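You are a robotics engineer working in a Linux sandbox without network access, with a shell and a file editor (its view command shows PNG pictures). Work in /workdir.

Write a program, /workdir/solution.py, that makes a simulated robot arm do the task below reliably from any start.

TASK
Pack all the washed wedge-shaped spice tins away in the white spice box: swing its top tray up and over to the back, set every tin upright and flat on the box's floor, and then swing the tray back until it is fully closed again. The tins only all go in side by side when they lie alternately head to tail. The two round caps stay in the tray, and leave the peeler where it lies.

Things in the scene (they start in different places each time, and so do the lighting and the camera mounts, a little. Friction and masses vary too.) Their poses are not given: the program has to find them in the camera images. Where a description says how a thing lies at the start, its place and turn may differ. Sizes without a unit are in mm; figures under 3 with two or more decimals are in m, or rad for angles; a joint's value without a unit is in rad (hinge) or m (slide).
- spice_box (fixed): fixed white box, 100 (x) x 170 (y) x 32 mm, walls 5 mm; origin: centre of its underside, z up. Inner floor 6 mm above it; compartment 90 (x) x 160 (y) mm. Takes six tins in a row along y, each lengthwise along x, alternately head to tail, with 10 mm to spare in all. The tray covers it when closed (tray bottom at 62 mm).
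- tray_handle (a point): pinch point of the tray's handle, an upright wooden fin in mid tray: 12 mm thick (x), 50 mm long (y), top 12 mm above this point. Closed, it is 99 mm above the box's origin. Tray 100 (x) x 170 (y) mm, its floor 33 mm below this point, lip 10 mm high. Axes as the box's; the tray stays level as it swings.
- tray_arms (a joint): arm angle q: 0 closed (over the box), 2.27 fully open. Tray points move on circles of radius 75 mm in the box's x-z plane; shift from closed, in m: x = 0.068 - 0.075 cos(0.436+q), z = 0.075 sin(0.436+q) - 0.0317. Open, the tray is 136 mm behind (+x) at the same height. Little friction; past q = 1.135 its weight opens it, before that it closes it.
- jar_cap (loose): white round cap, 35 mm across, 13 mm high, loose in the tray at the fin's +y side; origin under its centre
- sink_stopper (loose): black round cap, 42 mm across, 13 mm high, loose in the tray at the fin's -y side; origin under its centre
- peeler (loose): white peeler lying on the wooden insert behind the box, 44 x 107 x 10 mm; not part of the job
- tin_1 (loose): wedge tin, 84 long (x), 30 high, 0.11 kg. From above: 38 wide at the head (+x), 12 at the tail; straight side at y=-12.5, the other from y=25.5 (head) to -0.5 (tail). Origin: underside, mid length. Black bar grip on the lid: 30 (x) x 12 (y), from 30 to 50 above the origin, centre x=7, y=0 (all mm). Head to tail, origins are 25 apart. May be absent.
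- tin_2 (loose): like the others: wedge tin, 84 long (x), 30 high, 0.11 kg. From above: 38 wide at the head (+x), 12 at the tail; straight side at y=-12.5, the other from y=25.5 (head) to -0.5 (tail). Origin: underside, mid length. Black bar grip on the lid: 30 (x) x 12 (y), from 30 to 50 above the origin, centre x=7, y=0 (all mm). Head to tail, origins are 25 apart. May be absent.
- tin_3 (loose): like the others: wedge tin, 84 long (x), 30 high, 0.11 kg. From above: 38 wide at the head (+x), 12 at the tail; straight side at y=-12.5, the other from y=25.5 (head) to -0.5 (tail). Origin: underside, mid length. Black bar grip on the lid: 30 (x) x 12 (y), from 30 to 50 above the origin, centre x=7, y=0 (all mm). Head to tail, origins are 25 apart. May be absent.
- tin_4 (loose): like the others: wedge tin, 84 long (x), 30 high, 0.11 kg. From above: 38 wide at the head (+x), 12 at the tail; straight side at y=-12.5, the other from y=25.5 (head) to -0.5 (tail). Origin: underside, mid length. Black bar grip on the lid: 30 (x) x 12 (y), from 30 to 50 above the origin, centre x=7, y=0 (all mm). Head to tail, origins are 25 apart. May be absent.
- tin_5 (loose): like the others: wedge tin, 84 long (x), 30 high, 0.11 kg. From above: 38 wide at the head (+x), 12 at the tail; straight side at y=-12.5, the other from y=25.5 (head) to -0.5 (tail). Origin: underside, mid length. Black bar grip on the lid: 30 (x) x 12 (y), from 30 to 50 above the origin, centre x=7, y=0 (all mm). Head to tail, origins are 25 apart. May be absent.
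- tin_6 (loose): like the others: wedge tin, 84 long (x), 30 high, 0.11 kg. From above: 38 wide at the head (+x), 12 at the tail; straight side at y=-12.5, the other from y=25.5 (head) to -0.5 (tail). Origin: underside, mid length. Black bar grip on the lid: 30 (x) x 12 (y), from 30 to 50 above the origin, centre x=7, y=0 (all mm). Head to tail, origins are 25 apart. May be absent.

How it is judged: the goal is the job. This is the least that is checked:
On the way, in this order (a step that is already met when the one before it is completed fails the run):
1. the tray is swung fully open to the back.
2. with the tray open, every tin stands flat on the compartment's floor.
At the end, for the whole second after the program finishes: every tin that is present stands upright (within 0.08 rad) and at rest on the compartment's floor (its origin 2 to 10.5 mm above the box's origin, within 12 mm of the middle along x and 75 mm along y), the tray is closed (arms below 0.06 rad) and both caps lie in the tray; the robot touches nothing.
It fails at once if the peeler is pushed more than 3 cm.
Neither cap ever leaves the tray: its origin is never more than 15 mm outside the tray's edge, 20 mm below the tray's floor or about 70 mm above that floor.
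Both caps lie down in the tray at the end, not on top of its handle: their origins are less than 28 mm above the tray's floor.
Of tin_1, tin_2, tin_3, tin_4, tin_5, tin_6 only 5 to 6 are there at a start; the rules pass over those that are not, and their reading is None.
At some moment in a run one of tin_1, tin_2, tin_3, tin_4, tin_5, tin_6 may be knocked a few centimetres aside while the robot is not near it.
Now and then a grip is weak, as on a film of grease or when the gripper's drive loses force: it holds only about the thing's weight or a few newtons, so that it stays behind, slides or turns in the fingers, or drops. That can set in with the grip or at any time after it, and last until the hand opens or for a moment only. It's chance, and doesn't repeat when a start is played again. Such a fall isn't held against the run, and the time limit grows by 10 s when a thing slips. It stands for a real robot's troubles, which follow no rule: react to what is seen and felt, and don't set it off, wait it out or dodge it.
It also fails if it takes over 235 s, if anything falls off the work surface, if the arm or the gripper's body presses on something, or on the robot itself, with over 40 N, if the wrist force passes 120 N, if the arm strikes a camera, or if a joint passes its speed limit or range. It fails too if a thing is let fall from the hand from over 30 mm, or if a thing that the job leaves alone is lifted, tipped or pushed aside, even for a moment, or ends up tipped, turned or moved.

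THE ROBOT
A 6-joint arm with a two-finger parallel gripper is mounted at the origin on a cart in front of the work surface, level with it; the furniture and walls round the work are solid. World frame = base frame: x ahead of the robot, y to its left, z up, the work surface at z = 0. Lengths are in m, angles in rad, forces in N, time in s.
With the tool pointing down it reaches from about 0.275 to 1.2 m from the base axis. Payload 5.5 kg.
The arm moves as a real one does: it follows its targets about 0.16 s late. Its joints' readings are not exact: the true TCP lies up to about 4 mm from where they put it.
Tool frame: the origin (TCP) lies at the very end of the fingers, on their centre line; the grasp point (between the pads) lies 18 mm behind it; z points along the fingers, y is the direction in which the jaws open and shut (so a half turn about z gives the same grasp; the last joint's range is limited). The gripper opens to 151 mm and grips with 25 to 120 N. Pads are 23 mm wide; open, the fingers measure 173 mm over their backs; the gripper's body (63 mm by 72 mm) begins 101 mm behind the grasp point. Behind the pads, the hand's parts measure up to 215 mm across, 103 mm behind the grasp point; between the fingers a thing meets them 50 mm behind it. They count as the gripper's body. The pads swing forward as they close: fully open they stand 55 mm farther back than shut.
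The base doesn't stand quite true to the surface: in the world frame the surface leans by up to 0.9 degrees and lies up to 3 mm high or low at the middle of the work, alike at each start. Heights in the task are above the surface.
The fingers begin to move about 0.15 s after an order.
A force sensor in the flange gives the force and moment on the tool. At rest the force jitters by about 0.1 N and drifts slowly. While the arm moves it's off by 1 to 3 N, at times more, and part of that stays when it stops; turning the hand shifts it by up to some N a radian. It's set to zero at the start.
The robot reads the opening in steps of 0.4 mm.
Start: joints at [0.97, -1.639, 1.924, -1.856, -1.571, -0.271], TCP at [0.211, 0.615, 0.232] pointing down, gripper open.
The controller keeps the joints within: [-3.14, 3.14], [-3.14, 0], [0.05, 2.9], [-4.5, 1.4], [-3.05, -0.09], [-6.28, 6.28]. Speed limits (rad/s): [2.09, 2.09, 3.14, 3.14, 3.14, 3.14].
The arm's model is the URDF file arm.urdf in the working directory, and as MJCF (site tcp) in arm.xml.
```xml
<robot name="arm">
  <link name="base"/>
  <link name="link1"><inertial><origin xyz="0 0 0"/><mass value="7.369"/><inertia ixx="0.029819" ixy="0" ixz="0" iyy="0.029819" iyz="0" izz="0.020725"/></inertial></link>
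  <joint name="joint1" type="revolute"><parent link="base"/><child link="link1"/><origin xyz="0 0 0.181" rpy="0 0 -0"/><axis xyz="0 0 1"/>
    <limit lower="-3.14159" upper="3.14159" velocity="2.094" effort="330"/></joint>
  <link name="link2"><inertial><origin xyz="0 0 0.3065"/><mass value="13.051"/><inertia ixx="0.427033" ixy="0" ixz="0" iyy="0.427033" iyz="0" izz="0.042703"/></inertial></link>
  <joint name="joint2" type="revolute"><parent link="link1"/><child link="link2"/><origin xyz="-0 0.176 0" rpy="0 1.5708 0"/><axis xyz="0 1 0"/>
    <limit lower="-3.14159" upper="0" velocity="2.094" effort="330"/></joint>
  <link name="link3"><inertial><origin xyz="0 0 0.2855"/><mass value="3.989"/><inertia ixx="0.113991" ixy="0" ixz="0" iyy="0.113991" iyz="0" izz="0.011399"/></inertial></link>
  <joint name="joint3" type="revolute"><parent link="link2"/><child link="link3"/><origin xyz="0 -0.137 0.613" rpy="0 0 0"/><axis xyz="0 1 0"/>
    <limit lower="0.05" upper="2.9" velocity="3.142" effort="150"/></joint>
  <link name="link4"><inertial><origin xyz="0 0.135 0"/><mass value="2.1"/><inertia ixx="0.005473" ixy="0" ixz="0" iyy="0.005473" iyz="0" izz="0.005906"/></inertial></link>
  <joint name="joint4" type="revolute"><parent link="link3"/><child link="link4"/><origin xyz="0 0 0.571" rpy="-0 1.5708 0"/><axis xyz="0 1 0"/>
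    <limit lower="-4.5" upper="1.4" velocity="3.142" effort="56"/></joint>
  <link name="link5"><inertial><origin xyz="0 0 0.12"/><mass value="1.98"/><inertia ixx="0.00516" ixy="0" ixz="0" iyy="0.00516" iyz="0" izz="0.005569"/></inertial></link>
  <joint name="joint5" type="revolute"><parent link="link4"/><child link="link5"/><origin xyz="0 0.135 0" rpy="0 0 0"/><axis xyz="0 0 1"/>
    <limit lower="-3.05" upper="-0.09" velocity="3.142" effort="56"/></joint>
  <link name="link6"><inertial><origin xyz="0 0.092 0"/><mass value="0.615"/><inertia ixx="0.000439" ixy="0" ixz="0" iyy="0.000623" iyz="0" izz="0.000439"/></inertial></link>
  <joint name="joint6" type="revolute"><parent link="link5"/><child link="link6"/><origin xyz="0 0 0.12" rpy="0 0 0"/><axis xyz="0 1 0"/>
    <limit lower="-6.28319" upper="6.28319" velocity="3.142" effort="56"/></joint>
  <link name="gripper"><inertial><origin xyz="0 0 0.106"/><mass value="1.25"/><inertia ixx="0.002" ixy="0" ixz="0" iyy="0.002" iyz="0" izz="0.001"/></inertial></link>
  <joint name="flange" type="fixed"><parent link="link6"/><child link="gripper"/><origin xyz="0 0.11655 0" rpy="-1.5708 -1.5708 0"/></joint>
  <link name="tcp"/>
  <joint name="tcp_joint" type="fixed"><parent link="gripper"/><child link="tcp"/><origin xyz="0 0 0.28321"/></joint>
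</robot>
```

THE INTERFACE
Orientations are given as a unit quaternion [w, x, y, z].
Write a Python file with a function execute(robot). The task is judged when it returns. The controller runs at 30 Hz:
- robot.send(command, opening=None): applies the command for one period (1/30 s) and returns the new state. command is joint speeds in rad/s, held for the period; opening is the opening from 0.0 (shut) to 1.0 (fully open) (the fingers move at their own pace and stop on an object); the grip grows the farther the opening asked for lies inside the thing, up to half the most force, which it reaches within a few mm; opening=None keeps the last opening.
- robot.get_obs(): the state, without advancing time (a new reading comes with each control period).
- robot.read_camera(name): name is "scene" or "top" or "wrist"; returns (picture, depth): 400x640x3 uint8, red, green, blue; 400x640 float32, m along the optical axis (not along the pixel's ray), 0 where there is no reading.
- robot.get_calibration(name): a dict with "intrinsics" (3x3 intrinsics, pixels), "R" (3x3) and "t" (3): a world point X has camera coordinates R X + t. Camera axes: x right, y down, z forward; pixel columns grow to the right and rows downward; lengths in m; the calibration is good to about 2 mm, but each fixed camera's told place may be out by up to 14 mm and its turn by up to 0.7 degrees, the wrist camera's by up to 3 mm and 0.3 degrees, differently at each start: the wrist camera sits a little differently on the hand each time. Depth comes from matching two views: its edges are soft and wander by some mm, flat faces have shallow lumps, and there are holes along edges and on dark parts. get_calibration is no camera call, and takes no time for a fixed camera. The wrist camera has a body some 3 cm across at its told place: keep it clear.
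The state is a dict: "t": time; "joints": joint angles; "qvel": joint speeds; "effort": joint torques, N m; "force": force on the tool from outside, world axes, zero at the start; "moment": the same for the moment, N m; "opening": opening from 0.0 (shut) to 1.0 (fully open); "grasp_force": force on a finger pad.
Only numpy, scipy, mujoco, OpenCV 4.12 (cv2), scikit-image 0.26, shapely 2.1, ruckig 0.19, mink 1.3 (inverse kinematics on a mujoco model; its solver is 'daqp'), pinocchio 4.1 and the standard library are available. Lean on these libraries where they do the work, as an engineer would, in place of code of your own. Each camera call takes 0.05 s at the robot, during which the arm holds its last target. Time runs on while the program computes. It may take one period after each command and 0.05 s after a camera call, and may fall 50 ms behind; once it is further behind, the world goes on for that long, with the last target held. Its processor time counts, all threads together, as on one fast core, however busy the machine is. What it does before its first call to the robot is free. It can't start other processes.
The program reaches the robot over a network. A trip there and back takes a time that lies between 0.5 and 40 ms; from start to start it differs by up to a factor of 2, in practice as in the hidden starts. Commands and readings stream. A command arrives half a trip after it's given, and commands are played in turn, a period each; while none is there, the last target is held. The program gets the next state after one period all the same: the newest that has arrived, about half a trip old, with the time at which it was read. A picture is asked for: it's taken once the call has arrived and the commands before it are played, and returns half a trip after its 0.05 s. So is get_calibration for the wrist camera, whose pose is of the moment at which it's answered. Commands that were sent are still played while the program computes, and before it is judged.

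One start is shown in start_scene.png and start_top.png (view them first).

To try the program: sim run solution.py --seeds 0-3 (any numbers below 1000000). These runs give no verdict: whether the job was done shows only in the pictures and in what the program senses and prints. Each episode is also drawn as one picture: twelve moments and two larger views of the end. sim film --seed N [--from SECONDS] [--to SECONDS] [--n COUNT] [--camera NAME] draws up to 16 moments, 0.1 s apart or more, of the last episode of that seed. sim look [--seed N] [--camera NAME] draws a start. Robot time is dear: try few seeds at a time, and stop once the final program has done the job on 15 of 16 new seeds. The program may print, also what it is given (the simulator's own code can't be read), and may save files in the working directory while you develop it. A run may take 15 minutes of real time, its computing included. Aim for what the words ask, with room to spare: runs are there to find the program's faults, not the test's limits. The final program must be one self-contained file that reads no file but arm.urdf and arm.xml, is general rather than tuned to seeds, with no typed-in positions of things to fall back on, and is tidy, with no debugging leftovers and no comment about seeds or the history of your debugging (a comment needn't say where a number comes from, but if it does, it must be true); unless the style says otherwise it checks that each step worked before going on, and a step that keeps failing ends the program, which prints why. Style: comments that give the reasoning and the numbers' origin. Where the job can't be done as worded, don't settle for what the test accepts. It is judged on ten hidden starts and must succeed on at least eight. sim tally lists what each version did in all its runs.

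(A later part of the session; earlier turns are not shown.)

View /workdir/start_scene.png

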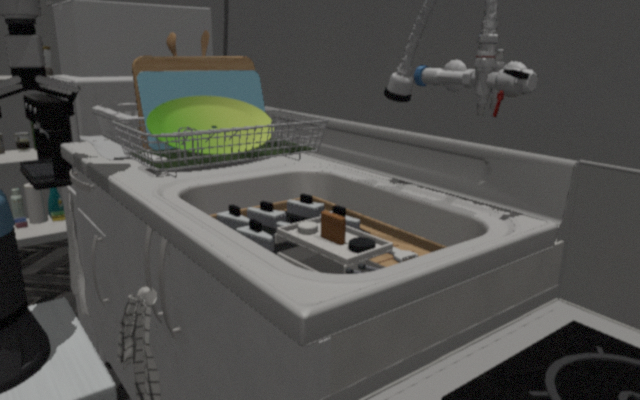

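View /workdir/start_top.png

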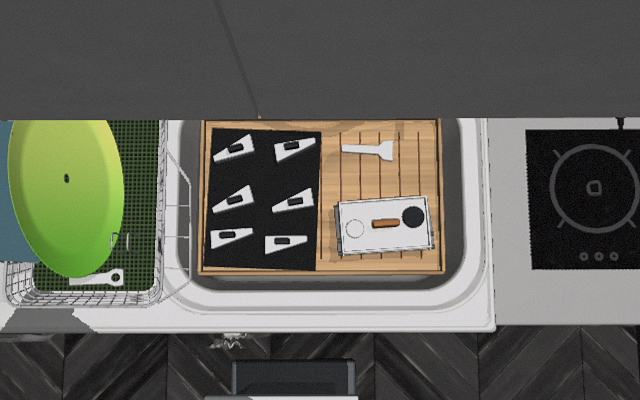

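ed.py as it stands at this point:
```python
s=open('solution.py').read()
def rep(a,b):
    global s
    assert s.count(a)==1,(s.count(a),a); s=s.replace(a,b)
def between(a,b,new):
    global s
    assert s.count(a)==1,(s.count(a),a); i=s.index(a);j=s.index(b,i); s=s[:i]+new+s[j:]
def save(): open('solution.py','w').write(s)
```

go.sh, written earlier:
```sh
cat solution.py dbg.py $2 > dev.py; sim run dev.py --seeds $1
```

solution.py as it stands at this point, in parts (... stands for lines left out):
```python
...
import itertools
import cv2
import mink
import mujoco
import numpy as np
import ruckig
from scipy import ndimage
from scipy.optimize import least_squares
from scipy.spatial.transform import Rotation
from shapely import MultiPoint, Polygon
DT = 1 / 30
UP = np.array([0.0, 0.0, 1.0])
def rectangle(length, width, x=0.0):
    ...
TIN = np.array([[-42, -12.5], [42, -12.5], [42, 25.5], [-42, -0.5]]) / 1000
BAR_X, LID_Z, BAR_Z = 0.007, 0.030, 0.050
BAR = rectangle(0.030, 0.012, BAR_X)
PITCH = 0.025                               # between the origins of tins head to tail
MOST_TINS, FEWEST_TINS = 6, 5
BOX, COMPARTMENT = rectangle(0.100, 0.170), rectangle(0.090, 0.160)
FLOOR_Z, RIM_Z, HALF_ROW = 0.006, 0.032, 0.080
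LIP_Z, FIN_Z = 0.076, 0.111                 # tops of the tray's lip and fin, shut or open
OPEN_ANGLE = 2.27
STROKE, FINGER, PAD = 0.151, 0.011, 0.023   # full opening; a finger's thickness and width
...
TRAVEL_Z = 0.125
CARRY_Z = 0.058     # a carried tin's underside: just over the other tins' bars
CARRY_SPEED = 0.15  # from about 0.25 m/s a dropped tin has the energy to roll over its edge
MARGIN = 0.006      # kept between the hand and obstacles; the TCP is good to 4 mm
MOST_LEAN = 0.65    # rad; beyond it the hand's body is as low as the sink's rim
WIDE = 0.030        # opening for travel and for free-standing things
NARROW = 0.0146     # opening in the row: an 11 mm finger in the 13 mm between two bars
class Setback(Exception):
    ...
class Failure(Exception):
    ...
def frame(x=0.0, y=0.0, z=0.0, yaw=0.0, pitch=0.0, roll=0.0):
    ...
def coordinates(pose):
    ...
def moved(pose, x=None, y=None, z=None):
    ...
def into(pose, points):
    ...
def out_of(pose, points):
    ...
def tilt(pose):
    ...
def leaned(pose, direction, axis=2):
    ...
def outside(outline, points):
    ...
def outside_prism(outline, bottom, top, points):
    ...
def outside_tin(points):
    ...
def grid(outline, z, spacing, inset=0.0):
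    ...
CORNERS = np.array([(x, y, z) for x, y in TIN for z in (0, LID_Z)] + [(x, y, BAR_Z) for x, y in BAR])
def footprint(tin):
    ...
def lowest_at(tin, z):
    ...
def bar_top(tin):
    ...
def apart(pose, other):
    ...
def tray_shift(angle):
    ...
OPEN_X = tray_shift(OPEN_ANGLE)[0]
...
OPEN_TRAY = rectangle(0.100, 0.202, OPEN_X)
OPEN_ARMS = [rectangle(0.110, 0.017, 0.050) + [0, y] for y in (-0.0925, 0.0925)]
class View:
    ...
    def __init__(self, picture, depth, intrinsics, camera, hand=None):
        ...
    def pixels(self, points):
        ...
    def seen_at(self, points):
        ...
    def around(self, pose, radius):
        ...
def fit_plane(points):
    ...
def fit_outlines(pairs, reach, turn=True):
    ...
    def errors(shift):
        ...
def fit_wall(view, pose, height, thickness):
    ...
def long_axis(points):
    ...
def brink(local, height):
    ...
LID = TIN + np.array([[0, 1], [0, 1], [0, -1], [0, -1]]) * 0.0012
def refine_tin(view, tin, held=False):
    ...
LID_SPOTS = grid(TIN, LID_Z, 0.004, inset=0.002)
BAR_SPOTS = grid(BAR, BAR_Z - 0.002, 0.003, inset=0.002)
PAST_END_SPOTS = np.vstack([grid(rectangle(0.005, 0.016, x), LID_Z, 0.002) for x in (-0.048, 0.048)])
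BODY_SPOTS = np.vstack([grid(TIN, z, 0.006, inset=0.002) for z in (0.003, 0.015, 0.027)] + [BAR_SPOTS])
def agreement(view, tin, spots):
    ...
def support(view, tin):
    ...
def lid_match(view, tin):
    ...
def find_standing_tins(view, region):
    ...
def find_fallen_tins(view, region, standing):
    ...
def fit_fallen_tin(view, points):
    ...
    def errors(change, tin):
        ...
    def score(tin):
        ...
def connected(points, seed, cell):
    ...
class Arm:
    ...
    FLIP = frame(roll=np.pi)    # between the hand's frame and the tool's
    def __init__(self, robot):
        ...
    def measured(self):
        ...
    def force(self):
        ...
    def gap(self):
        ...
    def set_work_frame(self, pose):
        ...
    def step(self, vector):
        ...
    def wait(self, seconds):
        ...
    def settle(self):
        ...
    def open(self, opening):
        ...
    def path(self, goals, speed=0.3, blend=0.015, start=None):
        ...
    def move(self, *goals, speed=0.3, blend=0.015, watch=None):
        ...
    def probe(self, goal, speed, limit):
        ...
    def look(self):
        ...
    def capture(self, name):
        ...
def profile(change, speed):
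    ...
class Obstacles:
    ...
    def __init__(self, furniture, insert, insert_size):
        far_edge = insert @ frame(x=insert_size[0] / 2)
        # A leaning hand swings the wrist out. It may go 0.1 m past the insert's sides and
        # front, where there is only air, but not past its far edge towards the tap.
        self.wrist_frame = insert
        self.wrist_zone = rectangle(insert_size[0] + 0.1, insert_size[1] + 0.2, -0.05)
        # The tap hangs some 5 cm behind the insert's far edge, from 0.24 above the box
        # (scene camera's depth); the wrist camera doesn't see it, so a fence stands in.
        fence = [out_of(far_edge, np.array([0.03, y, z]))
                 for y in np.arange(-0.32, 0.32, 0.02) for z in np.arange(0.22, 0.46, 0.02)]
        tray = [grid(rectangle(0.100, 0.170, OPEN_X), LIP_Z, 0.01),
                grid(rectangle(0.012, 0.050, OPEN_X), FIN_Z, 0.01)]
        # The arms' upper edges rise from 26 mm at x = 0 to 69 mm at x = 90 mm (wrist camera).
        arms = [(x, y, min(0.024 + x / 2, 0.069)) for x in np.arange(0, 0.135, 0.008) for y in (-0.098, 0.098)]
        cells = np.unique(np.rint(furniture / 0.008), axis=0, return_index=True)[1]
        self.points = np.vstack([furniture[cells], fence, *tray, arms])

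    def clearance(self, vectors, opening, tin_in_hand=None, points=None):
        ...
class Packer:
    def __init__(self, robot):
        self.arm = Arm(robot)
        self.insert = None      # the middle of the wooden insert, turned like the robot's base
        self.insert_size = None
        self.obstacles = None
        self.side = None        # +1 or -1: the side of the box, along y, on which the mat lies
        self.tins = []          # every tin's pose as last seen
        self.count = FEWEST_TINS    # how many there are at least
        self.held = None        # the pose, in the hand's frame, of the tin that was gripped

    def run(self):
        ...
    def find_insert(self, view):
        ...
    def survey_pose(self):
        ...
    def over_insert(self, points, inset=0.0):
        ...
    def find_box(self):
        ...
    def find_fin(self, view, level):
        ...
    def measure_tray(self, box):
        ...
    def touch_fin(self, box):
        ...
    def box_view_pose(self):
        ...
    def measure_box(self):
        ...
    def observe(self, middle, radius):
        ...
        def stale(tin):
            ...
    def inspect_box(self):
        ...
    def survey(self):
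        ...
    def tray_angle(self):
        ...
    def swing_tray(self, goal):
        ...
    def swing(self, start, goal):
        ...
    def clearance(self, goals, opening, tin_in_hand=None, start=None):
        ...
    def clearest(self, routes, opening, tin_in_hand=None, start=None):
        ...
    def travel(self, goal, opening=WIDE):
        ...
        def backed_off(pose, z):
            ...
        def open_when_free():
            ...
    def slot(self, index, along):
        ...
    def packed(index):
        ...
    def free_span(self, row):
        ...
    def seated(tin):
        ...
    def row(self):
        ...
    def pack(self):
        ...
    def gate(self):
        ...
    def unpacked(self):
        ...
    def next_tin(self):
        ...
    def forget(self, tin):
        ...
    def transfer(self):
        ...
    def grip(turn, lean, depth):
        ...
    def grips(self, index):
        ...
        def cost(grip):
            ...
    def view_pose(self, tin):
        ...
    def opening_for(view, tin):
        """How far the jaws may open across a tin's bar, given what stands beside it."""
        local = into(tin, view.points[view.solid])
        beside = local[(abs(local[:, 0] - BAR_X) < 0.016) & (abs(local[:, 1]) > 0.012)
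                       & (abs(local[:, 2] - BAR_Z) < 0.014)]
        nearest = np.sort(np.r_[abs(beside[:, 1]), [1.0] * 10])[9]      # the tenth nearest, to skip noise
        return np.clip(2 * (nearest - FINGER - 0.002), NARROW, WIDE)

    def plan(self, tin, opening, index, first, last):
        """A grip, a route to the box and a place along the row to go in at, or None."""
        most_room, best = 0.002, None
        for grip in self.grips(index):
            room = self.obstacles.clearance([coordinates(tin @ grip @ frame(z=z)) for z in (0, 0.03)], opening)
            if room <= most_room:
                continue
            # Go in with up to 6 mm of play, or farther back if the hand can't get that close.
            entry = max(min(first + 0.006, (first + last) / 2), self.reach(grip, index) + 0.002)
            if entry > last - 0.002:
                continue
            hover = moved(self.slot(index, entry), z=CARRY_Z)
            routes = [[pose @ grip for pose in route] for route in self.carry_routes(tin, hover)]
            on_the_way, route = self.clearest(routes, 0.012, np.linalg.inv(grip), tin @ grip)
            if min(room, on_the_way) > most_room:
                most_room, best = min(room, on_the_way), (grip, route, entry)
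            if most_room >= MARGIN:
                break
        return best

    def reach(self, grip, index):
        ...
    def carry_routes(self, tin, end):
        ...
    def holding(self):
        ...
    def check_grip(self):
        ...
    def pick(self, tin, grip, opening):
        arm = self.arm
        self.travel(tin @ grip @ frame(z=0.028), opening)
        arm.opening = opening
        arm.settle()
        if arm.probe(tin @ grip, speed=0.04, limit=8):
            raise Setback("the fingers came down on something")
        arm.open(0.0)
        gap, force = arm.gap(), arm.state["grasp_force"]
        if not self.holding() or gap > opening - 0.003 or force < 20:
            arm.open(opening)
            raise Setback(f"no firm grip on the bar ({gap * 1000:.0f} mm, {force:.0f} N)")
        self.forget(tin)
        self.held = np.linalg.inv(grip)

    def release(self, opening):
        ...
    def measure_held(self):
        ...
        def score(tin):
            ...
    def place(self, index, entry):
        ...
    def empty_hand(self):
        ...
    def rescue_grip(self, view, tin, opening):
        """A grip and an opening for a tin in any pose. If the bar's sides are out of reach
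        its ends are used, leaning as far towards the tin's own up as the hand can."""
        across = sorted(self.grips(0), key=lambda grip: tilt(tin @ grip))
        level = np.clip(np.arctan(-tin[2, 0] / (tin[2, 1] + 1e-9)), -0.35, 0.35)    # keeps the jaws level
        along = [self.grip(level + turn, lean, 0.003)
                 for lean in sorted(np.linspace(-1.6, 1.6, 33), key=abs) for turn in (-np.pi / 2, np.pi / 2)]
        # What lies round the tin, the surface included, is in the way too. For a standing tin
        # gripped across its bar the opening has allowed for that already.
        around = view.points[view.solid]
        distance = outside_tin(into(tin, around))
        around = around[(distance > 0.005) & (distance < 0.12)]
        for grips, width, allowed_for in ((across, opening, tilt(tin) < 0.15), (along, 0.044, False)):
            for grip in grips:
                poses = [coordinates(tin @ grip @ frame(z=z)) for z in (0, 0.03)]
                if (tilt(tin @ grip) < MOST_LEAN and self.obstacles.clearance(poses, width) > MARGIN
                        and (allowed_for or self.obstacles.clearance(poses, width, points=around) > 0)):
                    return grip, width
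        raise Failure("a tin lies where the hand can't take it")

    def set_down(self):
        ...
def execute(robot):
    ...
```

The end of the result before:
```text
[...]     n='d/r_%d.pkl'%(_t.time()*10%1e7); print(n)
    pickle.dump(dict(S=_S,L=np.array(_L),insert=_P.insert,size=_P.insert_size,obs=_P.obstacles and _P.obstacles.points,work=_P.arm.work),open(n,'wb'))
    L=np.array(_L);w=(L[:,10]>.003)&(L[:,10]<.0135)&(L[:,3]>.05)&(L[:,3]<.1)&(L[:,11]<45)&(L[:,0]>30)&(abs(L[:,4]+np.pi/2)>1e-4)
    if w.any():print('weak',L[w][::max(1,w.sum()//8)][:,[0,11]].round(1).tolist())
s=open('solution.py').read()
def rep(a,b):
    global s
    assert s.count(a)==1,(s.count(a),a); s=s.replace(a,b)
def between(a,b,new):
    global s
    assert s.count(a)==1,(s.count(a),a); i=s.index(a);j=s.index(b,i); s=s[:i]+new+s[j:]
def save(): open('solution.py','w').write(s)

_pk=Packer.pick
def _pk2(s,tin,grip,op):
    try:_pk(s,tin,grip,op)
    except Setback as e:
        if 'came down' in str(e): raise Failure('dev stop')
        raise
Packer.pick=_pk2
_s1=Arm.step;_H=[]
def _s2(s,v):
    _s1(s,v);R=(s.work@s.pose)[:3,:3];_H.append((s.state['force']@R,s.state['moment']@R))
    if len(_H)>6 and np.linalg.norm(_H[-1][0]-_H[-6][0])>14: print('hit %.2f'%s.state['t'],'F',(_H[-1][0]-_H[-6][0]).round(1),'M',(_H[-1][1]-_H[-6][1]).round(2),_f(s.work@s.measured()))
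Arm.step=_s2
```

```bash
cd /workdir && ls -t pics | head; ls -t d | head -5; cat ut.py; sim tally | tail -20
```

```text
film_28_104.png
part_2_104.png
film_27_109.png
film_27_108.png
film_27_107.png
film_27_106.png
film_27_105.png
film_27_104.png
film_21_103.png
film_21_102.png
r_2318789.pkl
r_2304222.pkl
r_2296613.pkl
r_2290282.pkl
r_2289693.pkl
import numpy as np, pickle, cv2, glob
np.set_printoptions(precision=4,suppress=True,linewidth=200)
def cloud(d,c):
    K=c['intrinsics'];v,u=np.mgrid[:400,:640]
    P=np.stack([(u-K[0,2])/K[0,0]*d,(v-K[1,2])/K[1,1]*d,d],-1)
    return (P-c['t'])@c['R']
def cm(z,lo,hi,valid=None):
    im=cv2.applyColorMap(np.clip((z-lo)/(hi-lo)*255,0,255).astype(np.uint8),cv2.COLORMAP_TURBO)
    if valid is not None: im[~valid]=0
    return im
def ortho(P,C,x0,x1,y0,y1,s=3000,r=2):
    im=np.zeros((int((x1-x0)*s),int((y1-y0)*s),3),np.uint8);o=np.argsort(P[:,2]);P=P[o];C=C[o]
    v=((x1-P[:,0])*s).astype(int);u=((y1-P[:,1])*s).astype(int)
    k=(u>=0)&(v>=0)&(u<im.shape[1]-r)&(v<im.shape[0]-r)
    u,v,C=u[k],v[k],C[k]
    uu=(u[:,None]+np.arange(r*r)%r).ravel();vv=(v[:,None]+np.arange(r*r)//r).ravel()
    im[vv,uu]=np.repeat(C,r*r,0)
    return im
import os
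def load(n=None):
    return pickle.load(open(n or max(glob.glob('d/r_*'),key=os.path.getmtime),'rb'))
def at(D,t): return min(D['S'],key=lambda s:abs(s[0]-t))[1]
def show(D,ts,crop=(slice(40,300),slice(120,460)),f=1.5,lo=0,hi=.11):
    from solution import View
    rows=[]
    for t in ts:
        a=at(D,t);V=View(*a);z=V.points[...,2]
        rows.append(np.vstack([cv2.resize(x[crop],None,fx=f,fy=f,interpolation=0) for x in (a[0][...,::-1],cm(np.nan_to_num(z),lo,hi,np.isfinite(z)))]))
    cv2.imwrite('pics/a.png',np.hstack(rows))
def overlay(a,tins,box=True,crop=(slice(60,220),slice(170,410)),f=6):
    import solution as s
    V=s.View(*a);im=cv2.resize(a[0][crop][...,::-1],None,fx=f,fy=f,interpolation=cv2.INTER_CUBIC)
    def dr(T,o,z,c):
        p=s.into(V.camera,s.out_of(T,np.c_[o,[z]*len(o)]))@V.intrinsics.T;p=(p[:,:2]/p[:,2:]-[crop[1].start,crop[0].start]+.5)*f-.5
        cv2.polylines(im,[np.rint(p).astype(np.int32)],True,c,1)
    if box:dr(np.eye(4),s.BOX,.032,(255,0,0));dr(np.eye(4),s.COMPARTMENT,.032,(255,0,0))
    for T in tins:dr(T,s.TIN,.03,(0,0,255));dr(T,s.BAR,.05,(0,255,0))
    return im
def bar_truth(a,T):
    """colour-silhouette fit of the bar: returns corrected x,y"""
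    import solution as s
    from scipy.optimize import minimize
    V=s.View(*a);g=a[0].max(2).astype(np.float32)
    c=V.pixels(s.out_of(T,np.array([.007,0,.04])));x0,y0=c-30
    g=g[y0:y0+60,x0:x0+60];m=(g<.62*np.minimum(np.median(g),cv2.morphologyEx(g,cv2.MORPH_CLOSE,np.ones((25,25))))).astype(np.uint8)
    m=cv2.morphologyEx(m,cv2.MORPH_OPEN,np.ones((7,7)));n,l=cv2.connectedComponents(m);m=l==l[30,30]
    v,u=np.nonzero(m);obs=np.array([u.mean()+x0,v.mean()+y0])
    from shapely import MultiPoint
    def cen(d):
        P=np.array([(x,y,z) for x,y in s.BAR for z in (.03,.049)]);p=s.into(V.camera,s.out_of(T,P)+np.r_[d,0])@V.intrinsics.T
        return np.array(MultiPoint(p[:,:2]/p[:,2:]).convex_hull.centroid.coords[0])
    J=np.c_[cen([.001,0])-cen([0,0]),cen([0,.001])-cen([0,0])]
    return T[:2,3]*1000+np.linalg.solve(J,obs-cen([0,0]))
versions 1-1: 2 runs
version 2, p1.py: 1 runs, on seeds 1; peak wrist force 2 N, highest fall 0 mm, largest shift of a thing to be left alone 0 mm
version 3, p2.py: 1 runs, on seeds 0; peak wrist force 13 N, highest fall 0 mm, largest shift of a thing to be left alone 0 mm
version 4, dev.py: 1 runs, on seeds 0; peak wrist force 28 N, highest fall 0 mm, largest shift of a thing to be left alone 0 mm
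version 5, dev.py: 1 runs, on seeds 0; peak wrist force 15 N, highest fall 0 mm, largest shift of a thing to be left alone 0 mm
version 6, dev.py: 3 runs, on seeds 1-3; peak wrist force 27 N, highest fall 0 mm, largest shift of a thing to be left alone 0 mm
version 7, dev.py: 2 runs, on seeds 16-17; peak wrist force 74 N, highest fall 0 mm, largest shift of a thing to be left alone 0 mm
version 8, dev.py: 1 runs, on seeds 16; peak wrist force 14 N, highest fall 4 mm, largest shift of a thing to be left alone 0 mm
version 9, dev.py: 2 runs, on seeds 5-6; peak wrist force 14 N, highest fall 33 mm, largest shift of a thing to be left alone 0 mm
version 10, dev.py: 2 runs, on seeds 9,50000; peak wrist force 24 N, highest fall 40 mm, largest shift of a thing to be left alone 0 mm
version 11, dev.py: 1 runs, on seeds 50000; peak wrist force 41 N, highest fall 32 mm, largest shift of a thing to be left alone 0 mm
version 12, solution.py as it stands: 10 runs, on seeds 100-109; peak wrist force 28 N, highest fall 0 mm, largest shift of a thing to be left alone 0 mm
version 13, dev.py: 1 runs, on seeds 104; peak wrist force 30 N, highest fall 0 mm, largest shift of a thing to be left alone 0 mm
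```

```bash
cd /workdir && cat > t1.py <<'E'
from ut import *
import solution as s
D=load();L=D['L'];print(D['size'],s.coordinates(D['work']),s.coordinates(D['work']@D['insert']))
a=D['S'][-1][1];print(D['S'][-1][0])
V=s.View(*a)
W=D['work']
P=s.out_of(W,V.points[V.solid&np.isfinite(V.points[...,2])]);O=s.out_of(W,D['obs'])
hand=W@s.frame(*L[-8,1:7]);print(hand, L[-12:,[0,7,8,9,10]])
import matplotlib
E
sed -i '$d' t1.py; cat >> t1.py <<'E'
im=np.full((700,900,3),255,np.uint8)
def pt(p,c,r=1):
    for x,_,z in p: cv2.circle(im,(int((x-.55)*3000),int(700-(z-.07)*3000)),r,c,-1)
pt(P[abs(P[:,1]+.272)<.02],(0,160,0));pt(O[abs(O[:,1]+.272)<.03],(0,0,255),2)
op=.03
for o,b,t in [(s.rectangle(s.PAD, op + 2 * s.FINGER), 0, 0.045),(s.rectangle(0.042, op + 0.064), 0.045, 0.150)]:
    for z in (b,t): pt(s.out_of(hand,s.grid(o,z,.004)),(255,0,0))
cv2.imwrite('pics/a.png',np.vstack([im,cv2.resize(a[0][...,::-1],(900,562))]))
E
python3 t1.py
```

View /workdir/pics/a.png

```text
[0.3138 0.4899] [ 0.4926  0.0166  0.0876 -0.1279  0.0115  0.0076] [ 0.5548 -0.0865  0.086   0.0002  0.0104  0.009 ]
117.7333
[[-0.0154  0.9998  0.0082  0.6908]
 [-0.9873 -0.0139 -0.1583 -0.2706]
 [-0.1582 -0.0105  0.9874  0.1315]
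 [ 0.      0.      0.      1.    ]] [[123.1833  -2.4527  -1.0523   0.4199   0.0299]
 [123.2167  -2.4571  -0.8376   0.0275   0.0299]
 [123.25    -2.6946  -0.1727   0.7502   0.0299]
 [123.2833  -2.5994  -0.1185   0.2714   0.0299]
 [123.3167  -2.4122  -0.5454   0.3118   0.0299]
 [123.35    -9.9658  -1.7527  19.4956   0.0299]
 [123.3833 -18.9353  -1.0595  29.4341   0.0299]
 [123.4167 -20.1111  -0.93    29.4106   0.0299]
 [123.45   -11.4069   0.1542  15.9932   0.0299]
 [123.4833  -8.1925  -0.0012   8.5949   0.0299]
 [123.5167  -6.2535   0.2878   4.9525   0.0299]
 [123.55    -4.8303  -0.0883   3.7866   0.0299]]
```

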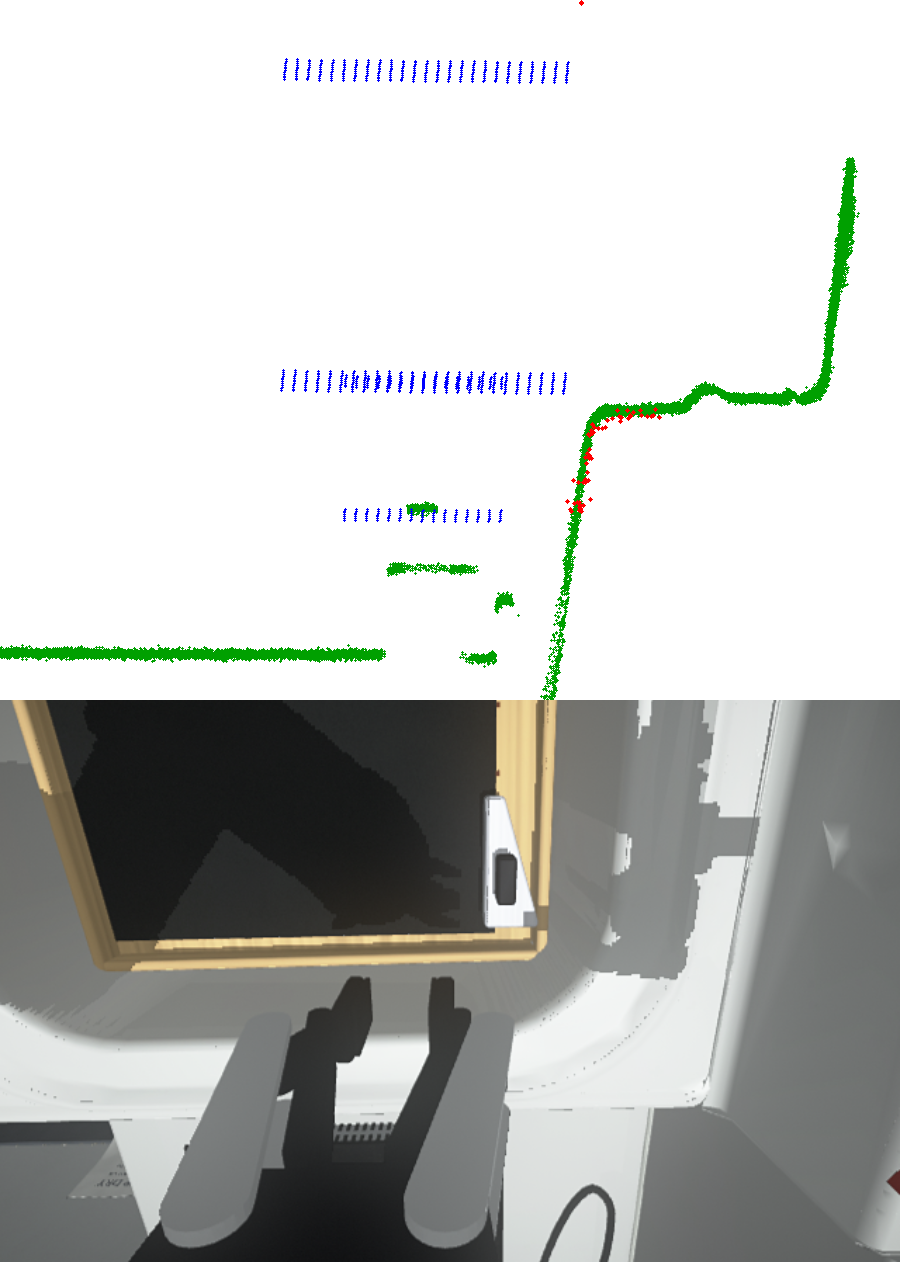

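```bash
cd /workdir && sim film --seed 104 --from 122 --to 123.5 --n 2 --camera scene; ls -t pics | head -3; grep -n -i "geom" arm.xml | head -30
```

View /workdir/start_scene.png

```text
picture: /workdir/pics/part_3_104.png
part_3_104.png
a.png
film_28_104.png
```

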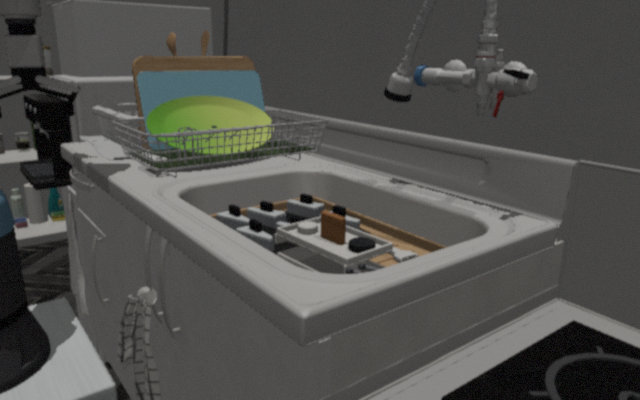

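View /workdir/pics/part_3_104.png

```bash
cd /workdir && cat > t2.py <<'E'
from ut import *
import solution as s
D=load();W=D['work']
# hand's own width from a wrist view with opening ~30mm
for t,a in D['S'][-3:]:
    V=s.View(*a[:4]);loc=s.into(a[4],V.points[V.solid])
    k=(abs(loc[:,0])<.04)&(abs(loc[:,1])<.12)&(loc[:,2]>0)
    loc=loc[k]
    print(t,[(round(z,3),round(np.percentile(abs(loc[(loc[:,2]>z)&(loc[:,2]<z+.01),1]),99),4)) for z in np.arange(0,.16,.01) if ((loc[:,2]>z)&(loc[:,2]<z+.01)).sum()>10])
print(D['L'].shape)
E
python3 t2.py
```

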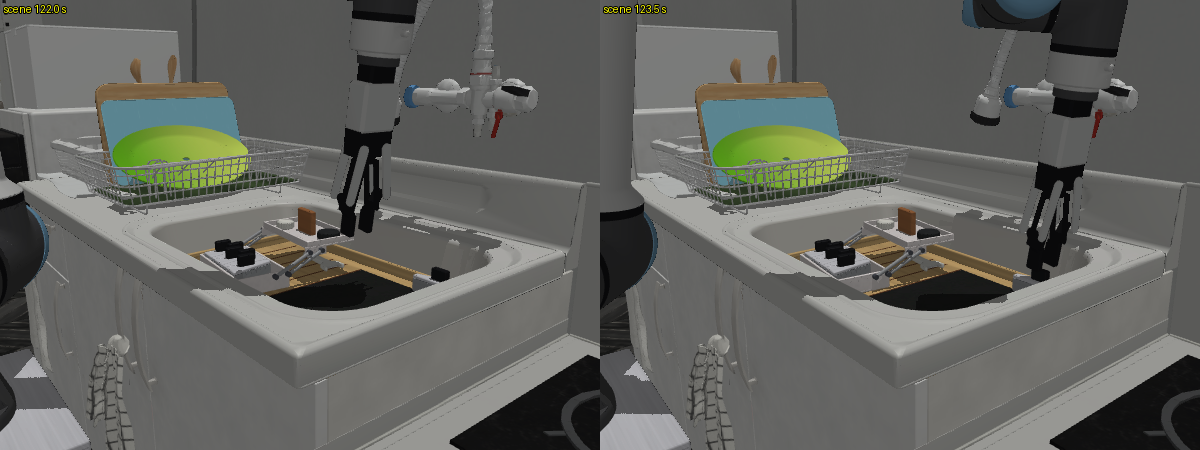

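```text
111.2833 [(np.float64(0.05), np.float64(0.0821)), (np.float64(0.06), np.float64(0.0824)), (np.float64(0.07), np.float64(0.0827)), (np.float64(0.08), np.float64(0.0828)), (np.float64(0.09), np.float64(0.0914)), (np.float64(0.1), np.float64(0.0899)), (np.float64(0.11), np.float64(0.1038)), (np.float64(0.12), np.float64(0.104)), (np.float64(0.13), np.float64(0.0944)), (np.float64(0.14), np.float64(0.0662)), (np.float64(0.15), np.float64(0.0379))]
115.1833 [(np.float64(0.0), np.float64(0.0231)), (np.float64(0.01), np.float64(0.0232)), (np.float64(0.02), np.float64(0.0233)), (np.float64(0.03), np.float64(0.0229)), (np.float64(0.04), np.float64(0.0301)), (np.float64(0.05), np.float64(0.0363)), (np.float64(0.06), np.float64(0.0439)), (np.float64(0.07), np.float64(0.0445)), (np.float64(0.08), np.float64(0.0432)), (np.float64(0.09), np.float64(0.0411)), (np.float64(0.1), np.float64(0.0394)), (np.float64(0.11), np.float64(0.0376)), (np.float64(0.12), np.float64(0.0359)), (np.float64(0.13), np.float64(0.0341)), (np.float64(0.14), np.float64(0.0322)), (np.float64(0.15), np.float64(0.0325))]
117.7333 [(np.float64(0.0), np.float64(0.0231)), (np.float64(0.01), np.float64(0.023)), (np.float64(0.02), np.float64(0.0229)), (np.float64(0.03), np.float64(0.0234)), (np.float64(0.04), np.float64(0.0301)), (np.float64(0.05), np.float64(0.0361)), (np.float64(0.06), np.float64(0.0444)), (np.float64(0.07), np.float64(0.0443)), (np.float64(0.08), np.float64(0.0431)), (np.float64(0.09), np.float64(0.041)), (np.float64(0.1), np.float64(0.0393)), (np.float64(0.11), np.float64(0.0378)), (np.float64(0.12), np.float64(0.0361)), (np.float64(0.13), np.float64(0.0339)), (np.float64(0.14), np.float64(0.0323)), (np.float64(0.15), np.float64(0.0325))]
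(3546, 15)
```

```bash
cd /workdir && cat > hit.py <<'E'

_pk=Packer.pick
def _pk2(s,tin,grip,op):
    try:_pk(s,tin,grip,op)
    except Setback as e:
        if 'came down' in str(e):
            a=s.arm;print('tin',_f(tin),'hand',_f(a.measured()));a.look();a.capture('scene');a.capture('top')
            goal=tin@grip
            for dx,o in ((0,.018),(-.004,.03),(-.008,.03),(.004,.03)):
                sh=frame(x=dx)
                a.move(sh@goal@frame(z=.035));a.open(o);a.settle()
                r=a.probe(sh@goal@frame(z=.004),.015,4);print(dx,o,r,_f(np.linalg.inv(goal)@a.pose))
                a.move(sh@goal@frame(z=.035))
            raise Failure('dev stop')
        raise
Packer.pick=_pk2
_s1=Arm.step;_H=[]
def _s2(s,v):
    _s1(s,v);R=(s.work@s.pose)[:3,:3];_H.append((s.state['force']@R,s.state['moment']@R))
    if len(_H)>6 and np.linalg.norm(_H[-1][0]-_H[-6][0])>(6 if s.state['t']>100 else 8): print('hit %.2f'%s.state['t'],'F',(_H[-1][0]-_H[-6][0]).round(1),'M',(_H[-1][1]-_H[-6][1]).round(2),_f(s.work@s.measured()))
Arm.step=_s2
E
bash go.sh 104 hit.py | cut -c1-220 | tail -70
```

```text
    hit 74.38 F [-2.5  0.2 -9.7] M [ 0.07  1.06 -0.02] (488.6 34.0 126.4 | -187.4 -0.6 -0.4)
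      76.5 observe (-1.5 42.7 5.6 | -0.7 0.0 0.0)0.99 (0.7 67.0 5.6 | -180.2 0.0 0.0)1.00 (-0.0 17.4 5.6 | -179.6 0.0 0.0)1.00
      78.6 observe (159.1 -139.1 -0.1 | -80.2 0.0 0.0)1.00
      78.6 plan grip (7.0 0.0 32.0 | -180.0 0.0 0.0) open 30.0 legs 4 entry 14.0 span 8.0 67.5
    hit 81.39 F [ 2.8  3.2 16.7] M [ 1.29 -0.99 -0.01] (633.6 -149.2 117.1 | -267.5 -0.5 0.5)
    hit 81.56 F [-1.8 -2.8 -9.4] M [-1.04  0.62  0.01] (633.9 -149.3 117.4 | -267.5 -0.5 0.5)
    hit 81.76 F [-1.2 -1.  -8. ] M [-0.45  0.45 -0.  ] (633.8 -149.3 117.6 | -267.5 -0.5 0.5)
    hit 81.79 F [ -0.9  -0.7 -10. ] M [-0.22  0.34  0.01] (633.5 -149.2 117.7 | -267.6 -0.5 0.5)
    hit 81.83 F [ -0.7  -0.5 -10.4] M [-0.21  0.34  0.01] (633.2 -149.1 118.3 | -267.6 -0.5 0.5)
    hit 81.86 F [-0.6  0.1 -9.9] M [-0.1   0.27 -0.  ] (633.1 -149.0 119.4 | -267.6 -0.5 0.6)
      85.1 measure_held (5.6 0.0 -33.3 | -180.0 0.0 0.0) gap 7.6 F 61
    hit 90.21 F [3.6 0.4 8.5] M [-0.05 -1.24  0.  ] (497.6 7.7 126.1 | -187.4 -0.6 -0.4)
    hit 90.24 F [ 2.8 -0.2  9.2] M [-0.13 -0.95 -0.01] (497.7 7.6 126.1 | -187.4 -0.6 -0.4)
    hit 90.28 F [2.1 0.1 9.6] M [-0.14 -0.95  0.  ] (497.9 7.5 126.1 | -187.4 -0.6 -0.4)
    hit 90.38 F [-4.   0.2 -7.7] M [0.07 1.38 0.01] (497.8 7.6 126.2 | -187.4 -0.6 -0.4)
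    hit 90.41 F [-2.5  0.6 -8.1] M [0.15 1.06 0.  ] (497.7 7.6 126.2 | -187.4 -0.6 -0.4)
    hit 90.44 F [-2.2  0.1 -8.8] M [ 0.15  1.   -0.01] (497.6 7.6 126.2 | -187.4 -0.6 -0.4)
      92.5 observe (0.4 17.5 5.6 | -179.3 0.0 0.0)0.98 (-2.3 42.5 5.6 | -0.6 0.0 0.0)0.91 (0.6 67.4 5.6 | -180.0 0.0 0.0)1.00 (-1.2 -6.8 5.5 | -0.2 0.0 0.0)1.00
      94.8 observe (88.3 -270.8 0.4 | -242.4 0.0 0.0)0.99
      94.8 plan grip (7.0 0.0 32.0 | 0.0 0.0 0.0) open 30.0 legs 3 entry 38.5 span 32.5 54.5
    hit 97.64 F [ 4.3  1.5 17.5] M [ 0.8  -1.57  0.01] (543.7 -257.3 117.6 | -249.8 -0.6 0.3)
    hit 97.67 F [1.5 1.  8. ] M [ 0.42 -0.58  0.01] (543.9 -257.4 117.9 | -249.8 -0.6 0.3)
    hit 97.71 F [1.8 0.7 8.3] M [ 0.38 -0.65  0.01] (543.9 -257.4 117.9 | -249.8 -0.6 0.3)
    hit 97.74 F [1.5 0.6 8.4] M [ 0.36 -0.63  0.  ] (543.9 -257.4 117.8 | -249.8 -0.6 0.3)
    hit 97.78 F [1.7 1.  8.1] M [ 0.36 -0.63  0.01] (543.9 -257.4 117.8 | -249.8 -0.6 0.3)
    hit 97.81 F [-2.9 -0.7 -9.1] M [-0.44  0.95  0.01] (543.9 -257.4 117.9 | -249.8 -0.6 0.3)
    hit 98.01 F [-2.8 -1.  -8.4] M [-0.5   0.77  0.  ] (543.8 -257.3 118.0 | -249.8 -0.6 0.3)
    hit 98.04 F [ -1.9  -0.6 -10.4] M [-0.36  0.59 -0.01] (543.6 -257.1 118.2 | -249.8 -0.6 0.3)
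    hit 98.08 F [ -2.2  -0.8 -11. ] M [-0.33  0.56 -0.02] (543.4 -257.0 118.8 | -249.8 -0.7 0.4)
    hit 98.11 F [-0.9 -1.  -9.9] M [-0.29  0.44 -0.01] (543.3 -256.9 119.9 | -249.8 -0.7 0.4)
      100.7 measure_held (-6.8 -0.3 -32.9 | 0.0 0.0 0.0) gap 7.6 F 61
    hit 104.68 F [0.4 6.3 0.4] M [ 2.62 -0.12  0.04] (482.3 -14.8 127.9 | -187.4 -0.6 -0.4)
    hit 105.68 F [0.8 0.2 6.5] M [ 0.04 -0.58  0.  ] (482.1 -15.8 126.0 | -187.4 -0.6 -0.4)
    hit 105.72 F [ 2.7 -0.2 10. ] M [-0.13 -1.15 -0.01] (482.2 -15.8 126.0 | -187.4 -0.6 -0.4)
    hit 105.75 F [ 2.3 -0.7 10.6] M [-0.19 -1.08  0.01] (482.4 -15.9 126.0 | -187.4 -0.6 -0.4)
    hit 105.88 F [-3.1  0.1 -9.2] M [ 0.13  1.23 -0.01] (482.2 -15.8 126.1 | -187.4 -0.6 -0.4)
    hit 105.92 F [-2.5  0.5 -9.6] M [0.18 1.14 0.  ] (482.2 -15.8 126.1 | -187.4 -0.6 -0.4)
      108.1 observe (-1.8 42.4 5.7 | -0.5 0.0 0.0)0.99 (0.0 -32.0 5.4 | -179.5 0.0 0.0)0.99 (-2.1 -7.5 5.5 | 0.4 0.0 0.0)0.99 (0.8 67.2 5.7 | -180.2 0.0 0.0)0.99 (0.2 17.6 5.6 | -179.5 0.0 0.0)1.00
      111.9 observe (-2.1 -8.2 7.1 | -0.2 0.0 0.0)0.94 (3.4 -31.7 6.9 | -179.9 0.0 0.0)0.91 (-1.9 43.0 6.7 | -1.3 0.0 0.0)0.90 (2.6 67.2 6.8 | -179.4 0.0 0.0)0.97 (3.2 17.9 7.0 | -178.2 0.0 0.0)0.94 (234.4 -247.0 2.4 | -
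      115.8 observe (0.6 67.3 5.7 | -179.8 0.0 0.0)1.00 (-2.1 42.5 5.5 | -0.5 0.0 0.0)0.96 (0.3 17.7 5.5 | -179.1 0.0 0.0)1.00 (-2.1 -7.4 5.4 | 0.0 0.0 0.0)0.95 (0.4 -31.9 5.3 | -179.4 0.0 0.0)0.97
    hit 116.98 F [-6.4  0.4  0.9] M [ 0.05  0.07 -0.01] (561.6 -89.4 211.2 | -213.7 -0.7 -0.1)
      118.2 observe (232.0 -251.2 0.6 | -83.5 0.0 0.0)1.00
      118.2 plan grip (5.8 0.0 33.7 | 0.0 8.6 0.0) open 30.0 legs 3 entry 62.8 span 58.0 67.5
    hit 122.05 F [-2.8 -6.8 18.8] M [-0.05 -0.06 -0.02] (691.2 -271.6 136.4 | -91.0 9.1 -0.5)
    hit 122.08 F [ -5.4 -16.1  29.1] M [-0.68  0.14 -0.04] (691.7 -271.9 135.9 | -91.0 9.0 -0.5)
    hit 122.12 F [ -5.6 -16.7  28.4] M [-0.69  0.1  -0.07] (692.2 -272.2 135.7 | -91.0 8.9 -0.4)
    hit 122.15 F [-3.1 -8.5 15.1] M [-0.37  0.08 -0.04] (692.1 -272.3 136.0 | -91.0 8.9 -0.4)
    hit 122.18 F [-2.5 -4.9  7.6] M [-0.29  0.04 -0.04] (691.9 -272.2 136.2 | -91.0 9.0 -0.4)
    hit 122.22 F [  0.6   3.7 -14.3] M [-0.14  0.12 -0.  ] (691.6 -272.1 136.5 | -91.0 9.0 -0.5)
    hit 122.25 F [  4.2  14.3 -25.8] M [ 0.56 -0.08  0.05] (691.5 -271.9 136.7 | -91.0 9.0 -0.5)
    tin (232.0 -251.2 0.6 | -83.5 0.0 0.0) hand (233.5 -260.3 53.5 | -83.5 8.5 0.1)
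    hit 122.28 F [  4.9  16.1 -26.2] M [ 0.61 -0.05  0.07] (691.4 -271.9 136.9 | -91.0 9.0 -0.5)
    hit 122.32 F [  2.5   7.7 -13.6] M [ 0.31 -0.03  0.05] (691.4 -271.9 137.0 | -91.0 9.1 -0.5)
    hit 122.35 F [ 1.7  4.4 -7.1] M [ 0.24 -0.01  0.03] (691.4 -271.9 137.0 | -91.0 9.1 -0.5)
    hit 124.97 F [-0.5 -3.4  9.4] M [ 0.01 -0.05 -0.01] (691.3 -271.7 136.5 | -91.0 9.0 -0.5)
    hit 125.00 F [-1.1 -4.   9. ] M [-0.   -0.05 -0.01] (691.5 -271.8 136.5 | -91.0 9.0 -0.5)
    hit 125.13 F [ 0.3  2.2 -8.2] M [-0.08  0.06  0.  ] (691.2 -271.7 137.0 | -91.0 9.1 -0.5)
    0 0.018 True (0.1 0.1 19.7 | 0.0 0.0 -0.0)
    hit 125.17 F [ 0.8  2.6 -8.4] M [-0.03  0.05  0.01] (691.2 -271.8 137.0 | -91.0 9.1 -0.5)
    -0.004 0.03 False (-0.4 -4.0 3.9 | 0.0 0.0 -0.0)
    -0.008 0.03 False (-0.9 -7.9 3.9 | 0.0 0.0 -0.0)
    hit 135.63 F [-1.8 -3.   8.2] M [-0.05 -0.04 -0.02] (695.2 -272.4 137.8 | -91.0 9.1 -0.5)
    hit 135.67 F [-1.  -3.7  8.5] M [-0.12 -0.03 -0.02] (695.3 -272.5 137.8 | -91.0 9.0 -0.5)
    hit 135.80 F [ 1.6  2.6 -7.9] M [0.06 0.03 0.03] (695.1 -272.4 138.3 | -91.0 9.1 -0.5)
    0.004 0.03 True (0.5 4.0 21.2 | 0.0 0.0 -0.0)
    hit 135.83 F [ 1.4  3.7 -8.6] M [0.11 0.02 0.03] (695.0 -272.4 138.3 | -91.0 9.1 -0.6)
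    stopped: dev stop
    d/r_2322269.pkl
seed 104 drawn, picture: /workdir/pics/film_29_104.png
1 run
```

```bash
cd /workdir && cat > e9.py <<'E'
from ed import *
rep('''        # The tap hangs some 5 cm behind the insert's far edge, from 0.24 above the box
        # (scene camera's depth); the wrist camera doesn't see it, so a fence stands in.
        fence = [out_of(far_edge, np.array([0.03, y, z]))''','''        # The tap hangs from 0.24 above the box, and its lever comes to within 2 cm of the insert's
        # far edge (scene camera's depth). The wrist camera doesn't see it, so a fence stands in.
        fence = [out_of(far_edge, np.array([0.015, y, z]))''')
rep('''        self.held = None        # the pose, in the hand's frame, of the tin that was gripped
''','''        self.held = None        # the pose, in the hand's frame, of the tin that was gripped
        self.blocked = []       # hand poses for grips that something unseen kept it from reaching
''')
rep('''            if room <= most_room:
                continue
''','''            if room <= most_room or self.ruled_out(tin @ grip):
                continue
''')
rep('''    def plan(self, tin, opening''','''    def ruled_out(self, hand):
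        """Whether the hand has been stopped twice at this spot with its jaws this way round.
        Once may be a misjudged tin; twice means that another kind of grip is needed."""
        return sum(apart(hand, tried) < 0.012 and abs(hand[:3, 1] @ tried[:3, 1]) > 0.9
                   for tried in self.blocked) >= 2

    def plan(self, tin, opening''')
rep('''            raise Setback("the fingers came down on something")''','''            self.blocked.append(tin @ grip)
            raise Setback("the hand came down on something")''')
rep('''        level = np.clip(np.arctan(-tin[2, 0] / (tin[2, 1] + 1e-9)), -0.35, 0.35)    # keeps the jaws level
''','''        standing = tilt(tin) < 0.15
        # On a fallen tin this turn about the bar keeps the jaws level.
        level = 0.0 if standing else np.clip(np.arctan(-tin[2, 0] / (tin[2, 1] + 1e-9)), -0.35, 0.35)
''')
rep("((across, opening, tilt(tin) < 0.15), (along","((across, opening, standing), (along")
rep('''                if (tilt(tin @ grip) < MOST_LEAN and self.obstacles.clearance(poses, width) > MARGIN
''','''                if (tilt(tin @ grip) < MOST_LEAN and not self.ruled_out(tin @ grip)
                        and self.obstacles.clearance(poses, width) > MARGIN
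''')
save()
E
python3 e9.py && bash go.sh 104 | cut -c1-200 | tail -22
```

```text
      78.4 plan grip (7.0 0.0 32.0 | -180.0 0.0 0.0) open 30.0 legs 4 entry 14.0 span 8.0 67.5
      85.0 measure_held (4.4 0.0 -33.3 | -180.0 0.0 0.0) gap 7.6 F 61
      92.4 observe (-2.0 42.1 5.5 | 0.1 0.0 0.0)0.97 (-2.2 -7.1 5.4 | 0.0 0.0 0.0)0.99 (0.5 17.6 5.5 | -179.8 0.0 0.0)1.00 (0.8 67.1 5.6 | -179.9 0.0 0.0)0.99
      94.7 observe (88.6 -270.9 0.5 | -242.7 0.0 0.0)0.96
      94.7 plan grip (7.0 0.0 32.0 | 0.0 0.0 0.0) open 30.0 legs 3 entry 38.5 span 32.5 54.5
      100.6 measure_held (-6.6 -0.2 -33.1 | 0.0 0.0 0.0) gap 7.6 F 61
      107.9 observe (0.6 67.3 5.6 | -180.0 0.0 0.0)1.00 (0.3 17.4 5.5 | -179.0 0.0 0.0)0.99 (-1.7 42.7 5.5 | -0.7 0.0 0.0)0.97 (0.1 -32.1 5.4 | -179.7 0.0 0.0)0.97 (-2.8 -7.7 5.4 | 0.2 0.0 0.0)0.99
      111.8 observe (3.2 18.6 6.9 | -179.0 0.0 0.0)0.91 (-0.9 42.5 6.7 | 0.5 0.0 0.0)0.98 (2.4 67.8 6.7 | -179.0 0.0 0.0)0.99 (3.7 -32.0 6.9 | -180.4 0.0 0.0)0.82 (-3.0 -8.2 6.9 | -0.0 0.0 0.0)0.97 (2
      115.7 observe (0.7 67.3 5.6 | -180.1 0.0 0.0)1.00 (0.5 17.7 5.5 | -179.2 0.0 0.0)0.99 (-2.0 42.3 5.4 | -0.2 0.0 0.0)0.98 (-3.2 -7.8 5.4 | 0.1 0.0 0.0)0.94 (0.1 -32.2 5.3 | -179.5 0.0 0.0)0.99
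      118.1 observe (232.1 -250.5 0.6 | -83.7 0.0 0.0)1.00
      118.1 plan None
      118.1 rescue_grip ('(7.0 0.3 33.1 | -90.0 5.7 0.0)', 0.044, 'hand', '(233.2 -257.4 33.8 | -173.7 5.7 0.0)')
      128.6 set_down ('(0.6 -159.9 1.7 | -180.0 0.0 0.0)', 'hand', '(-6.4 -157.8 58.7 | -270.0 5.7 -0.0)')
      132.4 observe (2.2 -160.2 0.8 | -180.1 0.0 0.0)1.00
      132.4 plan grip (7.0 0.0 32.0 | -180.0 0.0 0.0) open 30.0 legs 3 entry 62.8 span 58.0 67.5
      138.9 measure_held (4.8 -0.2 -33.3 | -180.0 0.0 0.0) gap 7.6 F 61
      144.4 observe (-2.7 -7.8 5.4 | 0.5 0.0 0.0)0.99 (0.7 67.3 5.6 | -180.1 0.0 0.0)1.00 (-1.8 42.4 5.5 | -0.2 0.0 0.0)0.99 (-1.5 -62.0 5.4 | 0.4 0.0 0.0)0.99 (0.2 17.5 5.6 | -179.4 0.0 0.0)1.00 (0.2
      154.7 tray_angle 0.0
    done: 6 tins packed and the tray shut at 155 s
    d/r_2325009.pkl
seed 104 drawn, picture: /workdir/pics/film_30_104.png
1 run
```

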